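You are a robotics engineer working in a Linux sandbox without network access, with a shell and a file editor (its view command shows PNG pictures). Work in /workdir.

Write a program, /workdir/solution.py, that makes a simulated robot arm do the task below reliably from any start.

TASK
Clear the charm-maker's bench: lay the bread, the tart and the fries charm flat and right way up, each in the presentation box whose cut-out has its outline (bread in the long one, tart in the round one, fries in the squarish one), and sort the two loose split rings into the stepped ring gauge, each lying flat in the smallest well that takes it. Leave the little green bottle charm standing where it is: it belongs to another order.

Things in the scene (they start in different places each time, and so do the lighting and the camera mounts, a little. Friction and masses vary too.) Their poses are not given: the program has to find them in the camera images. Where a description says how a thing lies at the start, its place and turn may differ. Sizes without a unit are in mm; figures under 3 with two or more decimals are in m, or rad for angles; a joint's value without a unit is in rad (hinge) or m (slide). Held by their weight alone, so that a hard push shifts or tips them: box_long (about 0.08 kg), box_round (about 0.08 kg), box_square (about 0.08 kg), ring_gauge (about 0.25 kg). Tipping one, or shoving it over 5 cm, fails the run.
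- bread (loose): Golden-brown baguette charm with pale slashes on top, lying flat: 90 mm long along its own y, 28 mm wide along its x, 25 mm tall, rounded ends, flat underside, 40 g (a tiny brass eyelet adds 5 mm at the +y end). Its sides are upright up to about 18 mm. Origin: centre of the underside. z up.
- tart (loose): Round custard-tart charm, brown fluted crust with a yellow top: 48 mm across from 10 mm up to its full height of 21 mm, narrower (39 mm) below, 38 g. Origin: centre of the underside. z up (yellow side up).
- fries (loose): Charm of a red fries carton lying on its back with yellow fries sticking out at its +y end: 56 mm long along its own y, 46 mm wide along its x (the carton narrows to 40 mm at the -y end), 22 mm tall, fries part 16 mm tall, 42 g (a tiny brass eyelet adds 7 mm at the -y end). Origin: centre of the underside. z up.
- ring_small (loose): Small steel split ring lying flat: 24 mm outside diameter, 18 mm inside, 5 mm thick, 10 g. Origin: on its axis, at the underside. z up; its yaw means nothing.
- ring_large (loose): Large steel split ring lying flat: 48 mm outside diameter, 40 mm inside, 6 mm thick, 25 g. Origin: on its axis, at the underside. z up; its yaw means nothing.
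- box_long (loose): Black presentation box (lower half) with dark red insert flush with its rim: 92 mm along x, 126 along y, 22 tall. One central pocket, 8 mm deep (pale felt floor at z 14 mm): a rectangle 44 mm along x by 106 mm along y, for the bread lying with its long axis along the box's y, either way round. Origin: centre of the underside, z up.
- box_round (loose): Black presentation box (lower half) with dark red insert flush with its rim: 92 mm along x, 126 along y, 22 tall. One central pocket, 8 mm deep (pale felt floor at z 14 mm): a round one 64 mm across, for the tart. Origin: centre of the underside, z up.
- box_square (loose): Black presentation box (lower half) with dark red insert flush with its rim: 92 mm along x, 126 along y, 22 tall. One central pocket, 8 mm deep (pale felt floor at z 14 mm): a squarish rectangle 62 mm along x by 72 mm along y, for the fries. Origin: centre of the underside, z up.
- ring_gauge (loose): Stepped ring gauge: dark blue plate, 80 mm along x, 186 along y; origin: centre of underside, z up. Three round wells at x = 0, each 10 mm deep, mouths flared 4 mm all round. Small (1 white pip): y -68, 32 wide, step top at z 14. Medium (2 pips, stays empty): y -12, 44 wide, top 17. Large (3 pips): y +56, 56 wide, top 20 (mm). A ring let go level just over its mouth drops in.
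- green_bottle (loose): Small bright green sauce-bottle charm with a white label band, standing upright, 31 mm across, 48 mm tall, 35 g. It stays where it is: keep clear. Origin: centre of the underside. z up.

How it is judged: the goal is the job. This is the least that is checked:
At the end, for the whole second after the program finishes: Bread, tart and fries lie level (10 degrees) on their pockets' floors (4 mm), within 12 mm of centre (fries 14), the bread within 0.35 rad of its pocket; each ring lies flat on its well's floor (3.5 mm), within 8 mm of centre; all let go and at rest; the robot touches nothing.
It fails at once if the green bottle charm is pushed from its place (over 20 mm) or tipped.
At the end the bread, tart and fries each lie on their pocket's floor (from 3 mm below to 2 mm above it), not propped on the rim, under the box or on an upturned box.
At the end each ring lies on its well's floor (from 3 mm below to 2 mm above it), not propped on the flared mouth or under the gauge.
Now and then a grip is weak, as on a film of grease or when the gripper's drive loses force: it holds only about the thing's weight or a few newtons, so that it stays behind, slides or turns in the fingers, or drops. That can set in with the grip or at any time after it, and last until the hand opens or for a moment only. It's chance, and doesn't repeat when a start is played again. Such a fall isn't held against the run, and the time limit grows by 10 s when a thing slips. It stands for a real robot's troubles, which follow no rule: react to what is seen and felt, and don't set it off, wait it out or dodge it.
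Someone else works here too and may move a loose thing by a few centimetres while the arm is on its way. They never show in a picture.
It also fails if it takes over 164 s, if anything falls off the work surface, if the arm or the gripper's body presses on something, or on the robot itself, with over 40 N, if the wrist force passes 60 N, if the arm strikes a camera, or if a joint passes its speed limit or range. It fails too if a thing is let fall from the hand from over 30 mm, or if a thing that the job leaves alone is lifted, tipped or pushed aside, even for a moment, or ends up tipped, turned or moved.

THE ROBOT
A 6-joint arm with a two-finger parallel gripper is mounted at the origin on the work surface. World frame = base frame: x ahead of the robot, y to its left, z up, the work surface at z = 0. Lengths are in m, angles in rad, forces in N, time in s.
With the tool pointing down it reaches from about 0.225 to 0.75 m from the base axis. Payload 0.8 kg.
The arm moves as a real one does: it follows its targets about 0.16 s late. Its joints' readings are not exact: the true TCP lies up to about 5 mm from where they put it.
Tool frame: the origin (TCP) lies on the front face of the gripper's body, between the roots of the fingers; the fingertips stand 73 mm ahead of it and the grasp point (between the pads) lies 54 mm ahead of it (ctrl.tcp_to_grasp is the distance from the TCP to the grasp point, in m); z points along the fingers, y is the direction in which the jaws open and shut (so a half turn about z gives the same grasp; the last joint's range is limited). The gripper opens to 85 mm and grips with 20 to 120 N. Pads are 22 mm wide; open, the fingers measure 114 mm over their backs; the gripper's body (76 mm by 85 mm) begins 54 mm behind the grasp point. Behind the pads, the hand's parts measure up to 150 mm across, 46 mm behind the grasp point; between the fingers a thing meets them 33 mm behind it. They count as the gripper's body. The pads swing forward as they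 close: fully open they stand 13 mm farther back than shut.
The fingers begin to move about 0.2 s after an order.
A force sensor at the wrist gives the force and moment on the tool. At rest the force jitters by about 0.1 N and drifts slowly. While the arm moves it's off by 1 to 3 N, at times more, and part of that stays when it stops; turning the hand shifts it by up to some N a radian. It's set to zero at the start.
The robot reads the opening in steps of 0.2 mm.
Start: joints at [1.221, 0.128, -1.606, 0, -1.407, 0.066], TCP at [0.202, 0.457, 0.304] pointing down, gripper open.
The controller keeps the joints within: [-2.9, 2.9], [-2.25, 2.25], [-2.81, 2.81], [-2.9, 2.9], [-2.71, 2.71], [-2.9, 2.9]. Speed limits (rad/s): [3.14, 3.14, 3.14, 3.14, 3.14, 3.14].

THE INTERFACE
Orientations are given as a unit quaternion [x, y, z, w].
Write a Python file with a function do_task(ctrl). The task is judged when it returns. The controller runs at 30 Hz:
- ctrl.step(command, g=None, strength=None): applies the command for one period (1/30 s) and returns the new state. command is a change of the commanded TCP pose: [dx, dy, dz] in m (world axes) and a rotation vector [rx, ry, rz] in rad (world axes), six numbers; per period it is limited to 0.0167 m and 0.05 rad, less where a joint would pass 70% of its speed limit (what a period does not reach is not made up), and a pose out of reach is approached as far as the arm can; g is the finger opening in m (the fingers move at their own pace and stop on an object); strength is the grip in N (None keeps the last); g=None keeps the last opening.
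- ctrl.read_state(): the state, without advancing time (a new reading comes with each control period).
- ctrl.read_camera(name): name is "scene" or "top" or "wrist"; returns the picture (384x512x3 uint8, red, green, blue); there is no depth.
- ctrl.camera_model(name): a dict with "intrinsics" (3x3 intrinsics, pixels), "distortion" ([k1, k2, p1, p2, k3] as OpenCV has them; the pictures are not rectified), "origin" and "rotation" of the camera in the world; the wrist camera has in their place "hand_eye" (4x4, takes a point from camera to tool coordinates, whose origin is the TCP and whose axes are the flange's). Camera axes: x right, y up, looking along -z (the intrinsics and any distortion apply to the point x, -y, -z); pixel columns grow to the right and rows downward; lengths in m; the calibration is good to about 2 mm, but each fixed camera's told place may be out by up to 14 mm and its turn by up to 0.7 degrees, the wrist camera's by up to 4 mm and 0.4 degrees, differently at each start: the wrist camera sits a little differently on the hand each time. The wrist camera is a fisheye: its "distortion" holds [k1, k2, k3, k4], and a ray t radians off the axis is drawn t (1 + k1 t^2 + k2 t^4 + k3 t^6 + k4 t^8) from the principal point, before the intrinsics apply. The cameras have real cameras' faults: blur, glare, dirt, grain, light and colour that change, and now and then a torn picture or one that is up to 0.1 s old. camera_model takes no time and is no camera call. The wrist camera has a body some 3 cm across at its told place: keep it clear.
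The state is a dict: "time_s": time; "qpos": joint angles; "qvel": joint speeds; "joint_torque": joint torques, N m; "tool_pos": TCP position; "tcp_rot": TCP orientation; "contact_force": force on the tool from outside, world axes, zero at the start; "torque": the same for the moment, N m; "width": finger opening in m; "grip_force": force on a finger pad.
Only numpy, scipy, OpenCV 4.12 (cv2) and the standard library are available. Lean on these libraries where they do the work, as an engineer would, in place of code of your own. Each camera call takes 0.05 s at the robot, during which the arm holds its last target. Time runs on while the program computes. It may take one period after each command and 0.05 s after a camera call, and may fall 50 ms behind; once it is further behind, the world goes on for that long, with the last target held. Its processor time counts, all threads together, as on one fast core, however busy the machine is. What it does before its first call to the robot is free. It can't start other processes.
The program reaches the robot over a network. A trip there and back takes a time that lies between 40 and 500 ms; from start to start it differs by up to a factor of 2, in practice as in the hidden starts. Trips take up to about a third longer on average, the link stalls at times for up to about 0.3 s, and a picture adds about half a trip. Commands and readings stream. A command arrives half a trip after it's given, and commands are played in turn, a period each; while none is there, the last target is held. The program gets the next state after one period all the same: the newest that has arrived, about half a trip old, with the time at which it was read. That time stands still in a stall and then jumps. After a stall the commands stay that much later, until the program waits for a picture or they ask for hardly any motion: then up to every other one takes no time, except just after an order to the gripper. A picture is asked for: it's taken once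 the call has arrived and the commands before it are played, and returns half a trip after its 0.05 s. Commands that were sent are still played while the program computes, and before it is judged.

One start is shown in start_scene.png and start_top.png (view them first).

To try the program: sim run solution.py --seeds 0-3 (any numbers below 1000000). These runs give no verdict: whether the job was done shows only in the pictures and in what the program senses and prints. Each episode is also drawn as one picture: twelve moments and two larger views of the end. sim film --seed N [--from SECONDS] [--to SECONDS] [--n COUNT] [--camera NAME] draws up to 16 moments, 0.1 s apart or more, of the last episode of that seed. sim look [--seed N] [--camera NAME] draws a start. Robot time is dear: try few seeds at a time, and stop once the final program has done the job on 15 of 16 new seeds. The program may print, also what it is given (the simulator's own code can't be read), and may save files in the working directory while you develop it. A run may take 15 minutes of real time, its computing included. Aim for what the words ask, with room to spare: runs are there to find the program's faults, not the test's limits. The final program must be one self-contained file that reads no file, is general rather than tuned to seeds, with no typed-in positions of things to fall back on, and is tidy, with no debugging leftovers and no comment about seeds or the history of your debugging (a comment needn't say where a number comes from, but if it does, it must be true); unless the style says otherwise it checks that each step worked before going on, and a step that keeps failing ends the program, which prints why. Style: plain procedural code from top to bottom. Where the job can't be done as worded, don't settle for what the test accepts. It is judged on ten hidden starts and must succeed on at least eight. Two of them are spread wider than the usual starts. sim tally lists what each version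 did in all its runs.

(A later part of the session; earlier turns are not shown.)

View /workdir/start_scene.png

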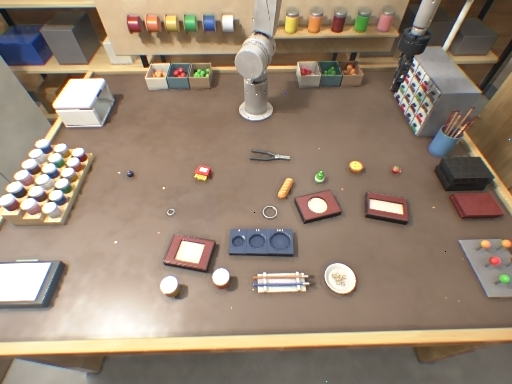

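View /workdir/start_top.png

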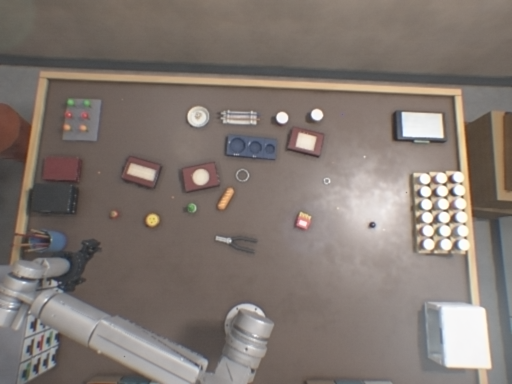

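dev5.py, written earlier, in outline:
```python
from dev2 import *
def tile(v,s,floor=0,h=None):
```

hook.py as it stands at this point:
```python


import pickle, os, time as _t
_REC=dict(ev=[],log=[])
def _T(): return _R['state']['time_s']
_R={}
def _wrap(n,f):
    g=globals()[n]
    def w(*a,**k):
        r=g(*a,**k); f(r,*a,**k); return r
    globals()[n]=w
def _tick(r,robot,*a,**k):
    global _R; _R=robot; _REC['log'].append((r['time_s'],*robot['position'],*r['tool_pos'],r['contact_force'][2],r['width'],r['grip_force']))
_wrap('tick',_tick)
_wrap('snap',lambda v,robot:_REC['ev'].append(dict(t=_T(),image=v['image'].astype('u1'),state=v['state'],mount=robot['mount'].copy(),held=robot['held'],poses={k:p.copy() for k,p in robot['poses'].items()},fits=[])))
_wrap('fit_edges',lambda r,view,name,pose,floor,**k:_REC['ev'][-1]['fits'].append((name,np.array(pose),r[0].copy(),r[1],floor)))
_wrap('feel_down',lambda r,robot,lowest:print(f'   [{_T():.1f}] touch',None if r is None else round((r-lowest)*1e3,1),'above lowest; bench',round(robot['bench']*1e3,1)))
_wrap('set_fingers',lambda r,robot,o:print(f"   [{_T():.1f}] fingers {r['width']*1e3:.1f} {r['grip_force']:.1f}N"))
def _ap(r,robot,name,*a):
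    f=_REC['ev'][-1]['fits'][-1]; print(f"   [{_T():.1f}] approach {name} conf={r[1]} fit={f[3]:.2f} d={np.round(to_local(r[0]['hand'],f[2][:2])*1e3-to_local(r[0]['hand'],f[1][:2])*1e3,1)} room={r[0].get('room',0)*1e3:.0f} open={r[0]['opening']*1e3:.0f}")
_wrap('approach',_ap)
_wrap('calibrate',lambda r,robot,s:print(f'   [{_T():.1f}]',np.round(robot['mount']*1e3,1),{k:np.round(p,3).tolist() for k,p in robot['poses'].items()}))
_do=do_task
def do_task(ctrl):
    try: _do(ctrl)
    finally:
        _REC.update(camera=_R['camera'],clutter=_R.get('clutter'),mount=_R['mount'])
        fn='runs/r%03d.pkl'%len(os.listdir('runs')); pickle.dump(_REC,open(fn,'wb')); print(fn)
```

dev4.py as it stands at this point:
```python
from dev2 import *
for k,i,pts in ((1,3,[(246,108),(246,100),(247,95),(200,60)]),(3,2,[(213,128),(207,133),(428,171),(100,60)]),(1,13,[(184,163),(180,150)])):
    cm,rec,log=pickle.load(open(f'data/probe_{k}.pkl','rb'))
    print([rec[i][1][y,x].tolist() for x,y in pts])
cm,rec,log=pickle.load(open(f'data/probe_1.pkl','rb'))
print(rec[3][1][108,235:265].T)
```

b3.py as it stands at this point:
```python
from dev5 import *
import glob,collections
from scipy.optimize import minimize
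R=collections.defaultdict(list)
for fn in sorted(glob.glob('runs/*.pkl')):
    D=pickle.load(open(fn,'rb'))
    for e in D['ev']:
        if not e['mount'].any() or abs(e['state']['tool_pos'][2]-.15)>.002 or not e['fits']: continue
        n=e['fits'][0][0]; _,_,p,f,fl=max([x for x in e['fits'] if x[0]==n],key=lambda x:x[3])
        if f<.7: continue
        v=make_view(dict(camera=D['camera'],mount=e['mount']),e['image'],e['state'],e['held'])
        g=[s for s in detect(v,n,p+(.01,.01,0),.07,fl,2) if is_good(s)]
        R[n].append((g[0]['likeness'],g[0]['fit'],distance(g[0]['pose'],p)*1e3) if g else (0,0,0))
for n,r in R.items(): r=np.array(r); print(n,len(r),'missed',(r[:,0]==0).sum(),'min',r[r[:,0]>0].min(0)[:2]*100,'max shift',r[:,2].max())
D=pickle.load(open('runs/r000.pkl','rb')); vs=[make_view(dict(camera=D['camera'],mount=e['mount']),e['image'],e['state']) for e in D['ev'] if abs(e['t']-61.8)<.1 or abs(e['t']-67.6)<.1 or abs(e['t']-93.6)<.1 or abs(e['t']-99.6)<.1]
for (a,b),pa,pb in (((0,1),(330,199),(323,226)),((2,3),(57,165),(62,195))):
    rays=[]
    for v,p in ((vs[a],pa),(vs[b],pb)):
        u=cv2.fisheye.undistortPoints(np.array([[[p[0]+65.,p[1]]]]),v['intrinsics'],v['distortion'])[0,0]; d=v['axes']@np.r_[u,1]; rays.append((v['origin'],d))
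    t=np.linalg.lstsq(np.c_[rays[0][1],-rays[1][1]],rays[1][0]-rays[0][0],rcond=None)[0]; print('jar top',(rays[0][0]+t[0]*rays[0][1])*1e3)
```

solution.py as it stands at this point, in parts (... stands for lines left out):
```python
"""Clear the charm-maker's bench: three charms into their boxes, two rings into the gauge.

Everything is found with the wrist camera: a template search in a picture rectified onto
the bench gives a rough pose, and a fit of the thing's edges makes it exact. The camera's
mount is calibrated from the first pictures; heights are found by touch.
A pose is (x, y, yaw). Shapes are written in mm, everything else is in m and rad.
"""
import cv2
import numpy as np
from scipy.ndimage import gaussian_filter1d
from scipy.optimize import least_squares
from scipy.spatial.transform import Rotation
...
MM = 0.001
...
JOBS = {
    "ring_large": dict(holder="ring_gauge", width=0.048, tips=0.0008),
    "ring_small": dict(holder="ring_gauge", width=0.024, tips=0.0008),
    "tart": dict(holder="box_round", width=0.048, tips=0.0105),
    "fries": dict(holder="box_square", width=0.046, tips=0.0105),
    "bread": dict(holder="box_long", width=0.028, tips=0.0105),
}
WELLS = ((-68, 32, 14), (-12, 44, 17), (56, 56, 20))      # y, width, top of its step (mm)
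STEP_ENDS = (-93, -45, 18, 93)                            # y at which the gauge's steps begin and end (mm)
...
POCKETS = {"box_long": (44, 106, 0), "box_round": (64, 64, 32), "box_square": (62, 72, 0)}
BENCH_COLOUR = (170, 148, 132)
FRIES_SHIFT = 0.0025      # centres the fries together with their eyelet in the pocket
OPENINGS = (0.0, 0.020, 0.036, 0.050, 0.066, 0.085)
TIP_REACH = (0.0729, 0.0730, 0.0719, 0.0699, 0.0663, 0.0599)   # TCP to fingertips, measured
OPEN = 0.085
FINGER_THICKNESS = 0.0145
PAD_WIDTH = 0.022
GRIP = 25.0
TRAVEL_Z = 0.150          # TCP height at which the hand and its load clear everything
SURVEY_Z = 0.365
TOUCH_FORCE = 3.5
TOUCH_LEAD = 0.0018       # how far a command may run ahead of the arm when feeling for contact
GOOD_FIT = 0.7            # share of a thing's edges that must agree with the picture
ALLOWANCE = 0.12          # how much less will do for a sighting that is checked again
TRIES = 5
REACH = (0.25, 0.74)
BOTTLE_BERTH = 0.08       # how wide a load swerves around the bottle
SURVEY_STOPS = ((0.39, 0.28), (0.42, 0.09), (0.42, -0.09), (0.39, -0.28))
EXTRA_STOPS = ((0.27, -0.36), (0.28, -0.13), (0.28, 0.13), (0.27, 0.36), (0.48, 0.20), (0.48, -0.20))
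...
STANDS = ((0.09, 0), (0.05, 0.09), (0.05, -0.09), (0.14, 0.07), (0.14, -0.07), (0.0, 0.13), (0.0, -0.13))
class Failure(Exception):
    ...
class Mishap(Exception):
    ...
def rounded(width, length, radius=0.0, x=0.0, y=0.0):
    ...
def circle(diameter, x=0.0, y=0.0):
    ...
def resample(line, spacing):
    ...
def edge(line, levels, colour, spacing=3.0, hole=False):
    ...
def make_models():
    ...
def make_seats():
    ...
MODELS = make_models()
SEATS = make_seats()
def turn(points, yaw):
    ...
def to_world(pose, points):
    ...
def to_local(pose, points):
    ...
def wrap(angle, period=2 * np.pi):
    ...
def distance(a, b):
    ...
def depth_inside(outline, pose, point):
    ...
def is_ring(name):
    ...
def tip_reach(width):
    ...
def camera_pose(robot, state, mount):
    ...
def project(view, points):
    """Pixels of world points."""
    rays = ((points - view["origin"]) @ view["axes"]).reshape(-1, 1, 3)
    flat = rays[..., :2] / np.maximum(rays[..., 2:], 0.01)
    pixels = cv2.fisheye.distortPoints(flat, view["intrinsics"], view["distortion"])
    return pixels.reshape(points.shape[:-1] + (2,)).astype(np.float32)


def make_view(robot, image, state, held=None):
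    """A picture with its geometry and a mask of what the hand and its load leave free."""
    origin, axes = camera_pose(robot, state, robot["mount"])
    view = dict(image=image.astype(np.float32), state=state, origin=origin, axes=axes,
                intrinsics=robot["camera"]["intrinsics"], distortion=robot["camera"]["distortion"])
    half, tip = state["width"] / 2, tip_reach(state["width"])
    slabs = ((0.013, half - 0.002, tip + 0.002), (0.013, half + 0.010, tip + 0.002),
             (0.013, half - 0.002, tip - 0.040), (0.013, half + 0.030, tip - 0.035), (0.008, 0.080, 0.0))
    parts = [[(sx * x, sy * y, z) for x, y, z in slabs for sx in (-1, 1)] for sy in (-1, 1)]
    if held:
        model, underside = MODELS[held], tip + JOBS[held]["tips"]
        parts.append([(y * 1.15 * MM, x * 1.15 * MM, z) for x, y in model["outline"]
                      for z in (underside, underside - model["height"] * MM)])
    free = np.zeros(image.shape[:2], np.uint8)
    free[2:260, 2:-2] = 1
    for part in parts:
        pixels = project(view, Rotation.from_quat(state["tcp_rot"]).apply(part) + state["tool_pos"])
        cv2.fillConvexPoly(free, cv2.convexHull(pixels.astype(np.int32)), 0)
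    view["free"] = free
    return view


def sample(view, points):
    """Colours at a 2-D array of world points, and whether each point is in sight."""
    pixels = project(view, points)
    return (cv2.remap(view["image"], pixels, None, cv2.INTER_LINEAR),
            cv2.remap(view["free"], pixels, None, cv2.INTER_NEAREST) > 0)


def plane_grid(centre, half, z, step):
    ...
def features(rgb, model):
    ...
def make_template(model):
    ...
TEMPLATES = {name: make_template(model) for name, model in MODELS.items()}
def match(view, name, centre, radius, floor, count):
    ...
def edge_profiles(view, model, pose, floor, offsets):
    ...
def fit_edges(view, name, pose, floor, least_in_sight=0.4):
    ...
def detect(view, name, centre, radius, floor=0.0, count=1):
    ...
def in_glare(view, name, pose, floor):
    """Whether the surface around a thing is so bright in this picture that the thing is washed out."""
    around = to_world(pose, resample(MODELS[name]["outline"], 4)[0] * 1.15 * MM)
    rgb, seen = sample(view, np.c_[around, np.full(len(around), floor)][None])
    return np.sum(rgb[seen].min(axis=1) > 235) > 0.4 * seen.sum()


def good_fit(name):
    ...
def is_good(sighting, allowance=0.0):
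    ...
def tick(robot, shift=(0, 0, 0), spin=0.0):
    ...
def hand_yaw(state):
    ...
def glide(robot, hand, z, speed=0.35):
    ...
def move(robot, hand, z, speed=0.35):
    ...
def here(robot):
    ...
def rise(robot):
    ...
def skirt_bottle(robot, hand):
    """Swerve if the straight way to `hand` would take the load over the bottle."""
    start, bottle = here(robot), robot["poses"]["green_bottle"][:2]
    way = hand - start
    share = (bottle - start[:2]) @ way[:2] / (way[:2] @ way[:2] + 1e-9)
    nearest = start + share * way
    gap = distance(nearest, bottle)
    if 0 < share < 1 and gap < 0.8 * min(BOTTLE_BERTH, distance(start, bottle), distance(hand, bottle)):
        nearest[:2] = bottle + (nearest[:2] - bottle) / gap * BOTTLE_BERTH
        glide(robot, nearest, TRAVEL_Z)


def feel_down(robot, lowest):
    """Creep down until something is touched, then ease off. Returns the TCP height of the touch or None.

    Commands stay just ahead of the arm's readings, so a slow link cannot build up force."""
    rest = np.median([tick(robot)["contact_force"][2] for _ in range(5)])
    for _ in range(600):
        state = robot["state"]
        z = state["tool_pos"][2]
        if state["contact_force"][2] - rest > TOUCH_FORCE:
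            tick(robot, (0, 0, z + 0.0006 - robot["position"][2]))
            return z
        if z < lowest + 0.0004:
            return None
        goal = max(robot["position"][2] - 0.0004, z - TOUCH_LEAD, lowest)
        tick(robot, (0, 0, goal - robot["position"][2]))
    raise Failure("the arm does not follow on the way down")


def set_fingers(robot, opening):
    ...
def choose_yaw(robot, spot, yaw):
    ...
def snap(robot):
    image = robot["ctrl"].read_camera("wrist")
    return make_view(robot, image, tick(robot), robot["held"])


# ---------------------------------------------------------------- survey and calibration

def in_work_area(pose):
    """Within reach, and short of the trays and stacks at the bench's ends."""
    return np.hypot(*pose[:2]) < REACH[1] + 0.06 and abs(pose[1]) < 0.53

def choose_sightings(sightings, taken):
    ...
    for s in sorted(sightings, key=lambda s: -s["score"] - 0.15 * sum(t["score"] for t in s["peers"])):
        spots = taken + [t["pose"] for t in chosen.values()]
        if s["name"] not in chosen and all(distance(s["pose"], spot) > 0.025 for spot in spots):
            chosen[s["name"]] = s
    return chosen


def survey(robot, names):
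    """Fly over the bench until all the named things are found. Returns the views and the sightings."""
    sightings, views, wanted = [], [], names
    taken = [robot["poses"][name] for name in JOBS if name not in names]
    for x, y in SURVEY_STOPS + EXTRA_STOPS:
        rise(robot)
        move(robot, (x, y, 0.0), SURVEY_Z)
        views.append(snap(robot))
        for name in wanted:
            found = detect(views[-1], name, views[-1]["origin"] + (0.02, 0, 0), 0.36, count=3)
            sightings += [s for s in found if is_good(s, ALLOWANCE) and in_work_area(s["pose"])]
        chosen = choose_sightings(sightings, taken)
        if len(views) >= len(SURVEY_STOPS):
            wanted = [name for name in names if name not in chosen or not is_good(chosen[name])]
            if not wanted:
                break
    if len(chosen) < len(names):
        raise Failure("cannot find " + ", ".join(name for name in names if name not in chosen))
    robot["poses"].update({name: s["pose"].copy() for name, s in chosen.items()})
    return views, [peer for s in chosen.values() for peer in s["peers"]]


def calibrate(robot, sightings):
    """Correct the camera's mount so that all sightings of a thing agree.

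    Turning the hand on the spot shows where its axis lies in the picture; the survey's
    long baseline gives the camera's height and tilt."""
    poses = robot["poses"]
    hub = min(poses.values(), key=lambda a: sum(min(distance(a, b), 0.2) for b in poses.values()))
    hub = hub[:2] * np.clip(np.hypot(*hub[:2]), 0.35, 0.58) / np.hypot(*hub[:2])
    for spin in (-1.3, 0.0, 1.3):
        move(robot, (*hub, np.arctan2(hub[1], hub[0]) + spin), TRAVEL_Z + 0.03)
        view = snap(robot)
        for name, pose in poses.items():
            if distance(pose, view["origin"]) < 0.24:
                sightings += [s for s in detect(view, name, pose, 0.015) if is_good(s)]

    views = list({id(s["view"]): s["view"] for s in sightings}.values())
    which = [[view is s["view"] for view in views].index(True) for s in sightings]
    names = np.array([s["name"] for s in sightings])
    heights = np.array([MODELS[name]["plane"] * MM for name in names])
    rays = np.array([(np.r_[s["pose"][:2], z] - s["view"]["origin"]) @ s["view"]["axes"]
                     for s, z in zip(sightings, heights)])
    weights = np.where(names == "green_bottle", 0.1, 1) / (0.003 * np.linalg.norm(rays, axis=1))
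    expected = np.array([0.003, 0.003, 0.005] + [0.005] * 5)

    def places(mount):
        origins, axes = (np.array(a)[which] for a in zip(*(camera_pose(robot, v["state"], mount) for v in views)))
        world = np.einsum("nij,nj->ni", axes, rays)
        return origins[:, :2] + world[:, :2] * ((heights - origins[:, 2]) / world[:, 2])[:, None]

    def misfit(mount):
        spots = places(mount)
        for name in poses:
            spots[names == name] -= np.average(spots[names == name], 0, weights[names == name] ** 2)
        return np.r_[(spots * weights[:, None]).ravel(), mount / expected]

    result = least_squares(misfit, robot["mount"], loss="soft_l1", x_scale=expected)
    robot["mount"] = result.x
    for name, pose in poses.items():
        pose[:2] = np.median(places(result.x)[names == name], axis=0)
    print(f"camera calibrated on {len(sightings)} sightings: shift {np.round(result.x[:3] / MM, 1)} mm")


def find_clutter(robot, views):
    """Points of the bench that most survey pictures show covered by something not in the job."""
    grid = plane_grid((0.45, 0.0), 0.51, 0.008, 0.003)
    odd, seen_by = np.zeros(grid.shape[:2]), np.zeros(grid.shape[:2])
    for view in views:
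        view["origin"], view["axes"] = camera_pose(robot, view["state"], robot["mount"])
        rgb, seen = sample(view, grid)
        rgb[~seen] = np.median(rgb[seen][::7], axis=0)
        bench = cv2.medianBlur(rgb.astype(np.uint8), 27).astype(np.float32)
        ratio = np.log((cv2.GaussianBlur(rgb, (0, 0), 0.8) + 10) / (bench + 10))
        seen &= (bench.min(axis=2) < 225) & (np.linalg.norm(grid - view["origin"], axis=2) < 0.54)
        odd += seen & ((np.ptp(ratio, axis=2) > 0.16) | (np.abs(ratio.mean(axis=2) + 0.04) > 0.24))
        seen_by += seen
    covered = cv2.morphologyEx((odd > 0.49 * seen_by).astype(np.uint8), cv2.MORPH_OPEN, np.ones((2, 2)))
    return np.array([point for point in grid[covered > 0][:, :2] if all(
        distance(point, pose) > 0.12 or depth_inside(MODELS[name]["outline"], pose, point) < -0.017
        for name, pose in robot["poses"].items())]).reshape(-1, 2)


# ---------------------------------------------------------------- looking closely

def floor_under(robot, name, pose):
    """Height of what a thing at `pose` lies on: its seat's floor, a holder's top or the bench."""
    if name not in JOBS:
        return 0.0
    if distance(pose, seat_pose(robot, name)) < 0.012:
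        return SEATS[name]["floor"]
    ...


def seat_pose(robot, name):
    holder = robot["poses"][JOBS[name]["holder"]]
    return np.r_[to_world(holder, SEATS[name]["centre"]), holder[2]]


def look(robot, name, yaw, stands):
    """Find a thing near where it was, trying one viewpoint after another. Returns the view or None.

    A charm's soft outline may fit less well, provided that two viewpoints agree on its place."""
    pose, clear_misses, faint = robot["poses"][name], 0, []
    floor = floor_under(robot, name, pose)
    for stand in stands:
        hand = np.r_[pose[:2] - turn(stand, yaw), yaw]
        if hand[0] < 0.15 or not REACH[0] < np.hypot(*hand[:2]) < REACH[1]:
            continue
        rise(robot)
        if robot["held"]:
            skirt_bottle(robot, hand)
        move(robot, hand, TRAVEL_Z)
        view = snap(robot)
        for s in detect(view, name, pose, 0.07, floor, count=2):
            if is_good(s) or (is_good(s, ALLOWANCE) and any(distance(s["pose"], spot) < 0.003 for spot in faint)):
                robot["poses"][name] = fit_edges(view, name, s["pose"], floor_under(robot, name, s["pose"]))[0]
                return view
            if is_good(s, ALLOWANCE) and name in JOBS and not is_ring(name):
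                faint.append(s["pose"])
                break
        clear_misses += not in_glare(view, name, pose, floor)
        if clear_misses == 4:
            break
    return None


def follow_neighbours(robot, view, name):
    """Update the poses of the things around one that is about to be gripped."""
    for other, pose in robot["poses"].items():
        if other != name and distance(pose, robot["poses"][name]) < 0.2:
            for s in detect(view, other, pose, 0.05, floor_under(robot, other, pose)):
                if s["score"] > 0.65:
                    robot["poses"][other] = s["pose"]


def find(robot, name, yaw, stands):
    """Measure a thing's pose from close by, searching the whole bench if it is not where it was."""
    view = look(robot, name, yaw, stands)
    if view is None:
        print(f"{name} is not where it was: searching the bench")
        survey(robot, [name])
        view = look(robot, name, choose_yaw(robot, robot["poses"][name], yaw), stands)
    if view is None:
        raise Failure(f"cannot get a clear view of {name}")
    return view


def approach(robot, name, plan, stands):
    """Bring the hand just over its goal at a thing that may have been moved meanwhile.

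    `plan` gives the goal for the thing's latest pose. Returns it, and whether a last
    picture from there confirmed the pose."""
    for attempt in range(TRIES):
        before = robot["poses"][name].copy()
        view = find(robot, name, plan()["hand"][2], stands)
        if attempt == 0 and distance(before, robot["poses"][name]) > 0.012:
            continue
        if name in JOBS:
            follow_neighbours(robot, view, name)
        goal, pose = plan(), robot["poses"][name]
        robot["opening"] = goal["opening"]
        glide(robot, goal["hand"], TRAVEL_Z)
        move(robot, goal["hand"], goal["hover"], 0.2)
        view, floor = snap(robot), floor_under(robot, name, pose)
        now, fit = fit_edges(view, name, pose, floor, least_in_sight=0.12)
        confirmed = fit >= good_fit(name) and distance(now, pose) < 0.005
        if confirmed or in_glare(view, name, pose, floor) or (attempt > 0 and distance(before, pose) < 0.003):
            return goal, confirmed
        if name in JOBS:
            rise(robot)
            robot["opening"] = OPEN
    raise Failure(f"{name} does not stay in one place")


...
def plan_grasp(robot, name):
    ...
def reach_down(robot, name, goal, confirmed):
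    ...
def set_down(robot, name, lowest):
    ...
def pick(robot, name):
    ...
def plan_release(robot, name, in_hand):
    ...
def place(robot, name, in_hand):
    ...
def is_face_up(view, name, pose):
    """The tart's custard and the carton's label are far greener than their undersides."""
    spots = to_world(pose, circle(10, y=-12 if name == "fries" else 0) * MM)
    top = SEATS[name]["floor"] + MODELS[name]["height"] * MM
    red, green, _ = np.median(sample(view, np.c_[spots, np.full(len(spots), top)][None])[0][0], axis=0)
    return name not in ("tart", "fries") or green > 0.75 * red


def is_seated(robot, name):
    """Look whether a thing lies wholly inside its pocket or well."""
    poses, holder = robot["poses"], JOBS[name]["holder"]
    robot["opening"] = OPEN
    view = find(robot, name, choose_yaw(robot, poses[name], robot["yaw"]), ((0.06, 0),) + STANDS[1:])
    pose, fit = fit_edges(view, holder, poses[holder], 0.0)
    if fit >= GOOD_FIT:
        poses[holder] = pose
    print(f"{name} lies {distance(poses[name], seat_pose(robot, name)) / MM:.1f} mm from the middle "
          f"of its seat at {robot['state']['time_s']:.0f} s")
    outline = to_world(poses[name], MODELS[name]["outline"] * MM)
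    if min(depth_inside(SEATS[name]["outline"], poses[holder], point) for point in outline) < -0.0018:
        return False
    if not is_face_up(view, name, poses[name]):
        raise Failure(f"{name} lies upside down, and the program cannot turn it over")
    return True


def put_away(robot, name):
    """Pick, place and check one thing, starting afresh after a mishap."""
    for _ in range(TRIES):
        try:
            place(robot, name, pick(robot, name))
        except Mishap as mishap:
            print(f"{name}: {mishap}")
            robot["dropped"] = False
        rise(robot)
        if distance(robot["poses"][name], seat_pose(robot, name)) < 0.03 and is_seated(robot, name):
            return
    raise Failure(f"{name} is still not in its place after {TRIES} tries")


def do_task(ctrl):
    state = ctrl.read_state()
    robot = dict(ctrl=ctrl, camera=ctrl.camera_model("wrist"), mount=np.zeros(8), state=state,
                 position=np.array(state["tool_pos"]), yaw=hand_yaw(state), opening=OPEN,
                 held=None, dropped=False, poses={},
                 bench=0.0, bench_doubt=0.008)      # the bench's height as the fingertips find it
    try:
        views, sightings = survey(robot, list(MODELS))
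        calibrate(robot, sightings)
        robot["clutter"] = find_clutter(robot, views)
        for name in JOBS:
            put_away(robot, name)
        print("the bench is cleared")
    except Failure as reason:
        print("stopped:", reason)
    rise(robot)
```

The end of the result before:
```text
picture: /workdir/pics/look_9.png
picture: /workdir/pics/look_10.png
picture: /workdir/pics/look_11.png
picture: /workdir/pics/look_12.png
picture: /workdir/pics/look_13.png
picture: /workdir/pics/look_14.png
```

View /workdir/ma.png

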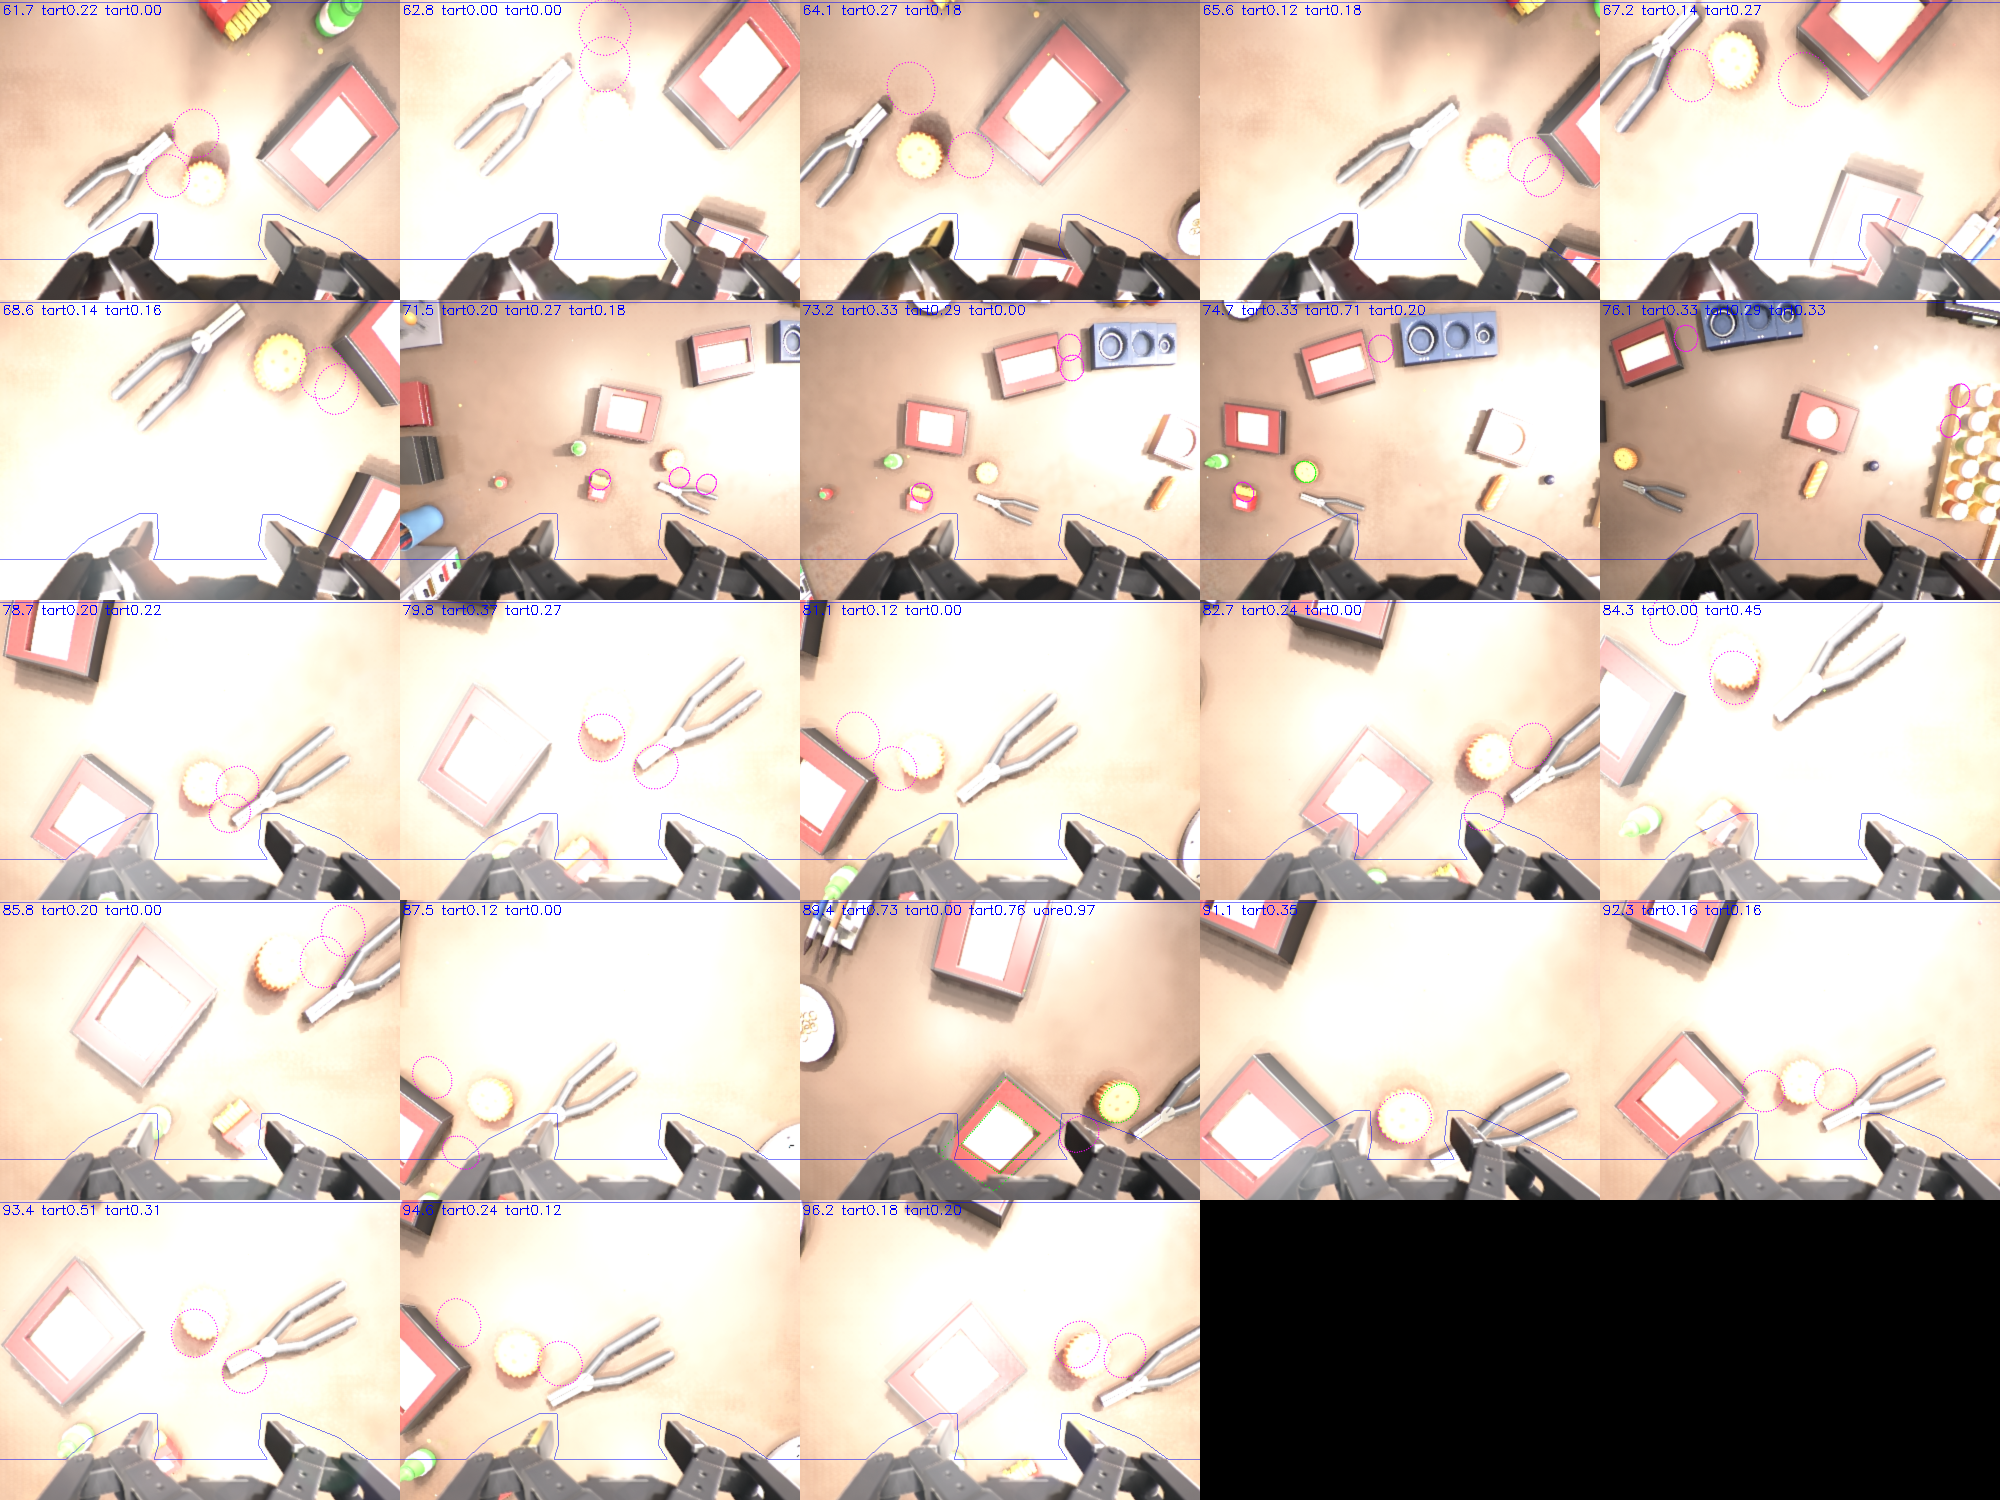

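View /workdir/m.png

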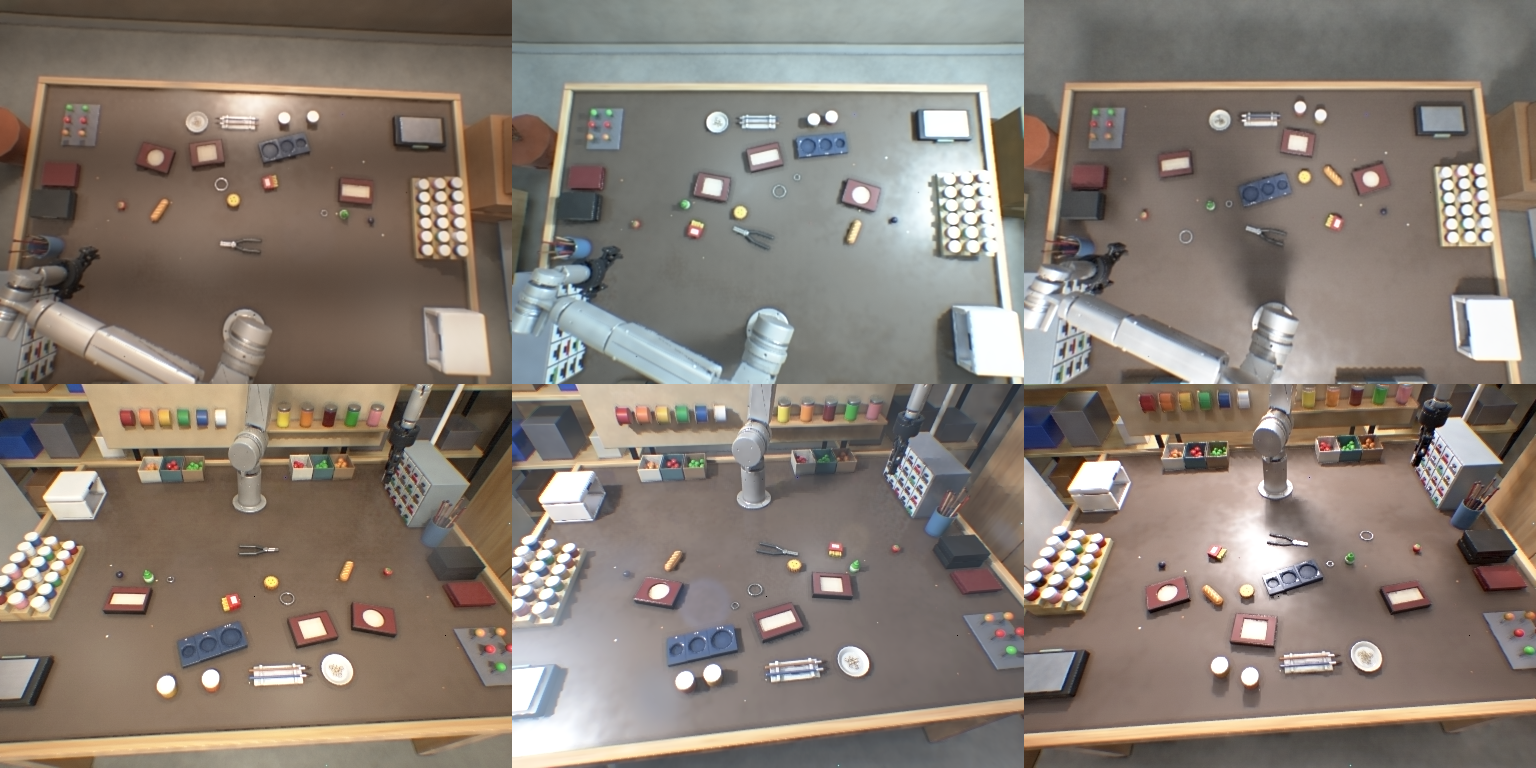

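```bash
cd /workdir; cp solution.py sol_v2.py; python3 - <<'E'
s=open('solution.py').read()
def rep(a,b):
    global s
    assert s.count(a)==1,(s.count(a),a); s=s.replace(a,b)
def between(a,b,new):
    global s
    i=s.index(a); j=s.index(b,i); s=s[:i]+new+s[j:]
between('Everything is found','A pose is','''Things are found with the wrist camera: a template search in a picture rectified onto the
bench gives a rough pose, and a fit of the thing's edges makes it exact. Where glare blinds
it, the two fixed cameras stand in. All three are calibrated from the first pictures;
heights are found by touch.
''')
rep('''    rays = ((points - view["origin"]) @ view["axes"]).reshape(-1, 1, 3)
    flat = rays[..., :2] / np.maximum(rays[..., 2:], 0.01)
    pixels = cv2.fisheye.distortPoints(flat, view["intrinsics"], view["distortion"])
''','''    rays = ((points - view["origin"]) @ view["axes"]).reshape(-1, 1, 3)
    if view["fisheye"]:
        flat = rays[..., :2] / np.maximum(rays[..., 2:], 0.01)
        pixels = cv2.fisheye.distortPoints(flat, view["intrinsics"], view["distortion"])
    else:
        pixels, _ = cv2.projectPoints(rays, np.zeros(3), np.zeros(3), view["intrinsics"], view["distortion"])
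''')
rep('"""A picture with its geometry and a mask','"""A wrist picture with its geometry and a mask')
rep("state=state, origin=origin, axes=axes,","state=state, origin=origin, axes=axes, fisheye=True,")
rep('''def sample(view''','''def fixed_camera(model):
    """A fixed camera's geometry as it is told, in the form that a view has."""
    return dict(origin=np.array(model["origin"]), axes=Rotation.from_quat(model["rotation"]).as_matrix() * (1, -1, -1),
                intrinsics=model["intrinsics"], distortion=model["distortion"], fisheye=False)


def sample(view''')
rep('''    """Whether the surface around a thing is so bright in this picture that the thing is washed out."""''','''    """Whether the surface around a thing is overexposed in this picture, which washes the thing out."""''')
rep("rgb[seen].min(axis=1) > 235","rgb[seen].max(axis=1) > 245")
rep('''    return make_view(robot, image, tick(robot), robot["held"])
''','''    return make_view(robot, image, tick(robot), robot["held"])


def snap_fixed(robot):
    """A view from each fixed camera, by name."""
    images = {name: robot["ctrl"].read_camera(name) for name in robot["fixed"]}
    return {name: dict(robot["fixed"][name], image=image.astype(np.float32), free=np.ones(image.shape[:2], np.uint8))
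            for name, image in images.items()}
''')
between("def survey(","def calibrate(",'''def survey(robot, names, stops, allowance):
    """Fly over the bench and note where the named things are. Returns the views and the sightings."""
    sightings, views = [], []
    taken = [pose for name, pose in robot["poses"].items() if name in JOBS and name not in names]
    for x, y in stops:
        rise(robot)
        move(robot, (x, y, 0.0), SURVEY_Z)
        views.append(snap(robot))
        for name in names:
            found = detect(views[-1], name, views[-1]["origin"] + (0.02, 0, 0), 0.36, count=3)
            sightings += [s for s in found if is_good(s, allowance) and in_work_area(s["pose"])]
        chosen = choose_sightings(sightings, taken)
        if len(names) == 1 and any(is_good(s) and s["score"] > 0.65 for s in chosen.values()):
            break
    robot["poses"].update({name: s["pose"].copy() for name, s in chosen.items()})
    return views, [peer for s in chosen.values() for peer in s["peers"]]


def search(robot, name, stops):
    print(f"searching the bench for {name}")
    if not survey(robot, [name], stops, ALLOWANCE)[1]:
        raise Failure(f"cannot find {name}")


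def sight_rays(sightings):
    """Each sighting as a ray in its camera's axes, with the height of the point that it aims at."""
    heights = np.array([MODELS[s["name"]]["plane"] * MM for s in sightings])
    return np.array([(np.r_[s["pose"][:2], z] - s["view"]["origin"]) @ s["view"]["axes"]
                     for s, z in zip(sightings, heights)]), heights


def meet_planes(origins, rays, heights):
    return origins[..., :2] + rays[:, :2] * ((heights - origins[..., 2]) / rays[:, 2])[:, None]


''')
between('    heights = np.array([MODELS[name]["plane"] * MM for name in names])','    weights = np.where','    rays, heights = sight_rays(sightings)\n')
rep('''        world = np.einsum("nij,nj->ni", axes, rays)
        return origins[:, :2] + world[:, :2] * ((heights - origins[:, 2]) / world[:, 2])[:, None]
''','''        return meet_planes(origins, np.einsum("nij,nj->ni", axes, rays), heights)
''')
rep('''"""Correct the camera's mount so''','''"""Correct the wrist camera's mount so''')
rep('print(f"camera calibrated','print(f"wrist camera calibrated')
rep('''def find_clutter(''','''def align_fixed(robot, camera, view):
    """Correct a fixed camera's place and turn so that it sees things where the wrist camera found them."""
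    sightings = [s for name, pose in robot["poses"].items() if name != "green_bottle"
                 for s in detect(view, name, pose, 0.04) if is_good(s)]
    if len(sightings) < 4:
        print(f"the {camera} camera sees too little to be of use")
        del robot["fixed"][camera]
        return
    rays, heights = sight_rays(sightings)
    known = np.array([robot["poses"][s["name"]][:2] for s in sightings])
    expected = np.array([0.008] * 3 + [0.007] * 3)

    def corrected(change):
        return dict(origin=view["origin"] + change[:3], axes=Rotation.from_rotvec(change[3:]).as_matrix() @ view["axes"])

    def misfit(change):
        pose = corrected(change)
        spots = meet_planes(pose["origin"], rays @ pose["axes"].T, heights)
        return np.r_[(spots - known).ravel() / MM, change / expected]

    pose = corrected(least_squares(misfit, np.zeros(6), loss="soft_l1", x_scale=expected).x)
    robot["fixed"][camera].update(pose)
    view.update(pose)


def spot_fixed(robot, views, name, centre, radius, floor):
    """Find a thing in the fixed cameras' views and note its pose. Returns the better view, or None."""
    taken = [pose for other, pose in robot["poses"].items() if other in JOBS and other != name]
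    sightings = [s for camera in robot["fixed"] for s in detect(views[camera], name, centre, radius, floor, count=4)
                 if is_good(s) and s["score"] > 0.55 and in_work_area(s["pose"])]
    best = choose_sightings(sightings, taken).get(name)
    if best is None:
        return None
    agreeing = [s["pose"][:2] for s in best["peers"] if distance(s["pose"], best["pose"]) < 0.006]
    robot["poses"][name] = np.r_[np.mean(agreeing, axis=0), best["pose"][2]]
    return best["view"]


def find_clutter(''')
rep('''# ---------------------------------------------------------------- looking closely
''','''def map_bench(robot):
    """Find every thing and the clutter around them, calibrating the cameras on the way."""
    fixed_views = snap_fixed(robot)
    views, sightings = survey(robot, list(MODELS), SURVEY_STOPS, 0.0)
    if len(robot["poses"]) < 4:
        raise Failure("the wrist camera makes out too few things to be calibrated")
    calibrate(robot, sightings)
    for camera, view in fixed_views.items():
        align_fixed(robot, camera, view)
    for name in MODELS:
        if name not in robot["poses"] and not spot_fixed(robot, fixed_views, name, np.array([0.45, 0.0]), 0.53, 0.0):
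            search(robot, name, EXTRA_STOPS)
    robot["clutter"] = find_clutter(robot, views)


# ---------------------------------------------------------------- looking closely
''')
between("def look(","def follow_neighbours(",'''def look(robot, name, yaw, stands):
    """Find a thing near where it was, trying one viewpoint after another. Returns the view or None."""
    pose = robot["poses"][name]
    for stand in stands:
        hand = np.r_[pose[:2] - turn(stand, yaw), yaw]
        if hand[0] < 0.15 or not REACH[0] < np.hypot(*hand[:2]) < REACH[1]:
            continue
        travel(robot, hand)
        view = snap(robot)
        for s in detect(view, name, pose, 0.07, floor_under(robot, name, pose), count=2):
            if is_good(s):
                robot["poses"][name] = fit_edges(view, name, s["pose"], floor_under(robot, name, s["pose"]))[0]
                return view
    return None


def look_from_afar(robot, name):
    """Swing the arm out of the way and find a thing with the fixed cameras. Returns the view or None."""
    pose = robot["poses"][name]
    bearing = np.arctan2(pose[1], pose[0])
    spot = turn((0.38, 0), bearing - np.copysign(0.6, bearing))
    travel(robot, np.r_[spot, choose_yaw(robot, spot, robot["yaw"])])
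    views, floor = snap_fixed(robot), floor_under(robot, name, pose)
    view = spot_fixed(robot, views, name, pose, 0.12, floor)
    pose = robot["poses"][name]
    if view and floor_under(robot, name, pose) != floor:
        view = spot_fixed(robot, views, name, pose, 0.03, floor_under(robot, name, pose))
    return view


''')
between("def find(","def approach(",'''def find(robot, name, yaw, stands):
    """Measure a thing's pose afresh, searching the whole bench if it is not where it was."""
    view = look(robot, name, yaw, stands[:3])
    if view is None and name not in ("ring_small", "ring_gauge"):      # too fine for the fixed cameras
        print(f"no clear view of {name} from the wrist: using the fixed cameras")
        view = look_from_afar(robot, name)
    if view is None:
        view = look(robot, name, yaw, stands[3:])
    if view is None:
        search(robot, name, SURVEY_STOPS + EXTRA_STOPS)
        view = look(robot, name, choose_yaw(robot, robot["poses"][name], yaw), stands)
    if view is None:
        raise Failure(f"cannot get a clear view of {name}")
    return view


''')
rep('''        if attempt == 0 and distance(before, robot["poses"][name]) > 0.012:''','''        if attempt == 0 and view["fisheye"] and distance(before, robot["poses"][name]) > 0.012:''')
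rep('''        glide(robot, goal["hand"], TRAVEL_Z)
        move(robot, goal["hand"], goal["hover"], 0.2)
        view, floor = snap(robot), floor_under(robot, name, pose)
        now, fit = fit_edges(view, name, pose, floor, least_in_sight=0.12)
        confirmed = fit >= good_fit(name) and distance(now, pose) < 0.005
        if confirmed or in_glare(view, name, pose, floor) or (attempt > 0 and distance(before, pose) < 0.003):
''','''        skirt_bottle(robot, goal["hand"])
        glide(robot, goal["hand"], TRAVEL_Z)
        move(robot, goal["hand"], goal["hover"], 0.2)
        last, floor = snap(robot), floor_under(robot, name, pose)
        now, fit = fit_edges(last, name, pose, floor, least_in_sight=0.12)
        confirmed = fit >= good_fit(name) and distance(now, pose) < 0.005
        blinded = fit < good_fit(name) and (in_glare(last, name, pose, floor) or not view["fisheye"])
        if confirmed or blinded or (attempt > 0 and distance(before, pose) < 0.003):
''')
rep("would take the load over the bottle.","would take a load over the bottle.")
rep("    if 0 < share < 1 and gap < 0.8 * min(BOTTLE_BERTH, distance(start, bottle), distance(hand, bottle)):",
    "    berth = min(BOTTLE_BERTH, distance(start, bottle), distance(hand, bottle))\n    if robot[\"held\"] and 0 < share < 1 and gap < 0.8 * berth:")
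rep('''def feel_down(''','''def travel(robot, hand):
    rise(robot)
    skirt_bottle(robot, hand)
    move(robot, hand, TRAVEL_Z)


def feel_down(''')
rep("def is_seated(robot, name):","def is_seated(robot, name, may_have_tumbled):")
rep("    if not is_face_up(view","    if may_have_tumbled and not is_face_up(view")
rep('''    for _ in range(TRIES):
        try:''','''    troubled = False
    for _ in range(TRIES):
        try:''')
rep('''            robot["dropped"] = False
        rise''','''            robot["dropped"], troubled = False, True
        rise''')
rep("and is_seated(robot, name):","and is_seated(robot, name, troubled):")
rep('''        views, sightings = survey(robot, list(MODELS))
        calibrate(robot, sightings)
        robot["clutter"] = find_clutter(robot, views)
''','''        map_bench(robot)
''')
rep('''mount=np.zeros(8), state=state,
''','''mount=np.zeros(8), state=state,
                 fixed={name: fixed_camera(ctrl.camera_model(name)) for name in ("top", "scene")},
''')
open('solution.py','w').write(s)
h=open('hook.py').read()
h=h.replace("_do=do_task","""_wrap('snap_fixed',lambda r,robot:_REC.setdefault('fixed',[]).append(dict(t=robot['state']['time_s'],views={k:dict(v) for k,v in r.items()},poses={k:p.copy() for k,p in robot['poses'].items()})))
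_wrap('spot_fixed',lambda r,robot,v,name,*a:print(f'   [{_T():.1f}] fixed',name,r is not None,robot['poses'].get(name)))
_do=do_task""")
open('hook.py','w').write(h)
E
cat > d11.py <<'E'
from dev5 import *
import solution as S
for k in (1,2,3,0):
    cm,rec,log=pickle.load(open(f'data/probe_{k}.pkl','rb'))
    robot=dict(camera=cm['wrist'],mount=np.zeros(8),poses={})
    if k==0: robot['poses']=pickle.load(open('runs/r000.pkl','rb'))['ev'][7]['poses']
    else:
        W=[r for r in rec if r[0]=='wrist']; it=iter(W[:4]+W[-3:]); S.move=lambda *a:0; S.rise=lambda *a:0; S.snap=lambda r:(lambda x:make_view(r,x[1],x[2]))(next(it))
        v,s=survey(robot,list(MODELS),SURVEY_STOPS,0); calibrate(robot,s)
    P=robot['poses']
    for cam in ('top','scene'):
        ims=[r[1] for r in rec if r[0]==cam]
        if not ims: continue
        out=''
        for n in P:
            rb=dict(poses={a:b for a,b in P.items() if a!=n},fixed={cam:fixed_camera(cm[cam])})
            v=dict(rb['fixed'][cam],image=ims[0].astype('f4'),free=np.ones((384,512),'u1')); t=time.time(); align_fixed(rb,cam,v); t1=time.time()
            g=detect(v,n,P[n],.05); r=spot_fixed(rb,{cam:v},n,np.array([.45,0]),.53,0.)
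            out+=f"\n   {n:13s}"+(f"like {g[0]['likeness']:.2f} fit {g[0]['fit']:.2f} err {distance(g[0]['pose'],P[n])*1e3:.1f} yaw {wrap(g[0]['pose'][2]-P[n][2],np.pi)*57:.1f}" if g else '-')+(f"  global err {distance(rb['poses'][n],P[n])*1e3:.1f}" if r else '  global none')+f' t {t1-t:.2f} {time.time()-t1:.2f}'
        print(k,cam,out)
E
OMP_NUM_THREADS=1 python3 d11.py; awk 'length>120{print FNR}' solution.py
```

```text
wrist camera calibrated on 33 sightings: shift [-0.1  0.   0.2] mm
the top camera sees too little to be of use
the top camera sees too little to be of use
the top camera sees too little to be of use
the top camera sees too little to be of use
the top camera sees too little to be of use
the top camera sees too little to be of use
the top camera sees too little to be of use
the top camera sees too little to be of use
the top camera sees too little to be of use
the top camera sees too little to be of use
1 top 
   box_long     like 0.82 fit 0.41 err 16.6 yaw 0.0  global none t 0.22 0.04
   fries        like 0.76 fit 0.10 err 16.9 yaw 4.1  global none t 0.23 0.04
   box_round    like 0.85 fit 0.44 err 18.2 yaw 5.7  global none t 0.23 0.04
   box_square   like 0.79 fit 0.41 err 21.4 yaw -0.5  global none t 0.23 0.04
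   green_bottle like 0.89 fit 0.00 err 13.0 yaw 0.0  global none t 0.27 0.01
   bread        like 0.89 fit 1.00 err 17.5 yaw -0.0  global none t 0.26 0.02
   ring_small   like 0.51 fit 0.89 err 19.6 yaw 0.0  global none t 0.26 0.01
   ring_gauge   like 0.84 fit 0.19 err 12.6 yaw 0.1  global none t 0.22 0.06
   tart         like 0.89 fit 0.53 err 24.7 yaw 0.0  global none t 0.26 0.01
   ring_large   like 0.66 fit 0.82 err 21.1 yaw 0.0  global none t 0.26 0.01
wrist camera calibrated on 39 sightings: shift [-0.1 -0.   4.4] mm
the top camera sees too little to be of use
the top camera sees too little to be of use
the top camera sees too little to be of use
the top camera sees too little to be of use
2 top 
   bread        like 0.91 fit 0.83 err 6.7 yaw 2.1  global none t 0.26 0.02
   box_round    like 0.83 fit 0.41 err 1.0 yaw 0.1  global none t 0.25 0.34
   ring_small   like 0.55 fit 0.89 err 6.0 yaw 0.0  global none t 0.25 0.01
   fries        like 0.82 fit 0.37 err 1.7 yaw -1.5  global none t 0.23 0.64
   ring_large   like 0.69 fit 0.98 err 6.4 yaw 0.0  global none t 0.28 0.02
   box_long     like 0.76 fit 0.34 err 1.1 yaw 0.8  global none t 0.25 0.37
   box_square   like 0.82 fit 0.46 err 2.0 yaw 0.5  global none t 0.26 0.36
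   tart         like 0.89 fit 0.92 err 7.0 yaw 0.0  global none t 0.26 0.01
   green_bottle like 0.89 fit 0.00 err 4.9 yaw 0.0  global none t 0.29 0.35
   ring_gauge   like 0.87 fit 0.17 err 3.1 yaw -1.1  global none t 0.24 0.30
wrist camera calibrated on 39 sightings: shift [-0.1 -0.  -0.5] mm
the top camera sees too little to be of use
the top camera sees too little to be of use
the top camera sees too little to be of use
the top camera sees too little to be of use
the top camera sees too little to be of use
the top camera sees too little to be of use
the top camera sees too little to be of use
the top camera sees too little to be of use
the top camera sees too little to be of use
the top camera sees too little to be of use
3 top 
   tart         like 0.90 fit 0.69 err 6.7 yaw 0.0  global none t 0.27 0.01
   ring_gauge   like 0.91 fit 0.25 err 6.2 yaw -0.4  global none t 0.22 0.06
   ring_large   like 0.68 fit 0.98 err 6.5 yaw 0.0  global none t 0.24 0.01
   fries        like 0.81 fit 0.51 err 3.7 yaw -0.1  global none t 0.24 0.04
   box_round    like 0.85 fit 0.48 err 9.3 yaw 2.6  global none t 0.24 0.04
   box_square   like 0.84 fit 0.46 err 10.8 yaw 1.3  global none t 0.24 0.04
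   green_bottle like 0.90 fit 0.00 err 2.1 yaw 0.0  global none t 0.28 0.01
   box_long     like 0.80 fit 0.49 err 6.8 yaw -0.1  global none t 0.24 0.04
   ring_small   like 0.45 fit 0.39 err 7.7 yaw 0.0  global none t 0.27 0.01
   bread        like 0.89 fit 0.61 err 4.5 yaw -1.8  global none t 0.24 0.02
the top camera sees too little to be of use
the top camera sees too little to be of use
the top camera sees too little to be of use
the top camera sees too little to be of use
the top camera sees too little to be of use
the top camera sees too little to be of use
the top camera sees too little to be of use
the top camera sees too little to be of use
the top camera sees too little to be of use
the top camera sees too little to be of use
0 top 
   box_square   like 0.85 fit 0.41 err 21.2 yaw 0.4  global none t 0.23 0.04
   bread        like 0.89 fit 0.71 err 17.6 yaw -0.9  global none t 0.26 0.02
   box_long     like 0.80 fit 0.47 err 24.6 yaw -0.2  global none t 0.24 0.04
   box_round    like 0.83 fit 0.49 err 19.6 yaw -2.2  global none t 0.26 0.04
   tart         like 0.88 fit 0.53 err 20.3 yaw 0.0  global none t 0.28 0.01
   ring_small   like 0.50 fit 0.89 err 22.6 yaw 0.0  global none t 0.27 0.02
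   ring_large   like 0.70 fit 1.00 err 18.7 yaw 0.0  global none t 0.27 0.01
   ring_gauge   like 0.87 fit 0.19 err 15.4 yaw -0.5  global none t 0.21 0.06
   fries        like 0.81 fit 0.55 err 19.1 yaw -1.7  global none t 0.25 0.04
   green_bottle like 0.88 fit 0.00 err 20.8 yaw 0.0  global none t 0.29 0.01
the scene camera sees too little to be of use
the scene camera sees too little to be of use
the scene camera sees too little to be of use
the scene camera sees too little to be of use
the scene camera sees too little to be of use
the scene camera sees too little to be of use
the scene camera sees too little to be of use
the scene camera sees too little to be of use
the scene camera sees too little to be of use
the scene camera sees too little to be of use
0 scene 
   box_square   like 0.76 fit 0.37 err 10.4 yaw -0.7  global none t 0.25 0.04
   bread        like 0.88 fit 0.40 err 2.2 yaw -0.2  global none t 0.27 0.02
   box_long     like 0.79 fit 0.53 err 6.9 yaw -0.1  global none t 0.24 0.04
   box_round    like 0.76 fit 0.47 err 10.4 yaw 0.7  global none t 0.25 0.04
   tart         like 0.88 fit 0.51 err 13.9 yaw 0.0  global none t 0.24 0.01
   ring_small   like 0.54 fit 0.83 err 9.9 yaw 0.0  global none t 0.25 0.01
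   ring_large   like 0.74 fit 0.96 err 10.1 yaw 0.0  global none t 0.26 0.01
   ring_gauge   like 0.78 fit 0.25 err 12.5 yaw 0.0  global none t 0.21 0.07
   fries        like 0.65 fit 0.00 err 10.3 yaw 0.7  global none t 0.26 0.04
   green_bottle like 0.78 fit 0.00 err 9.2 yaw 0.0  global none t 0.29 0.01
638
```

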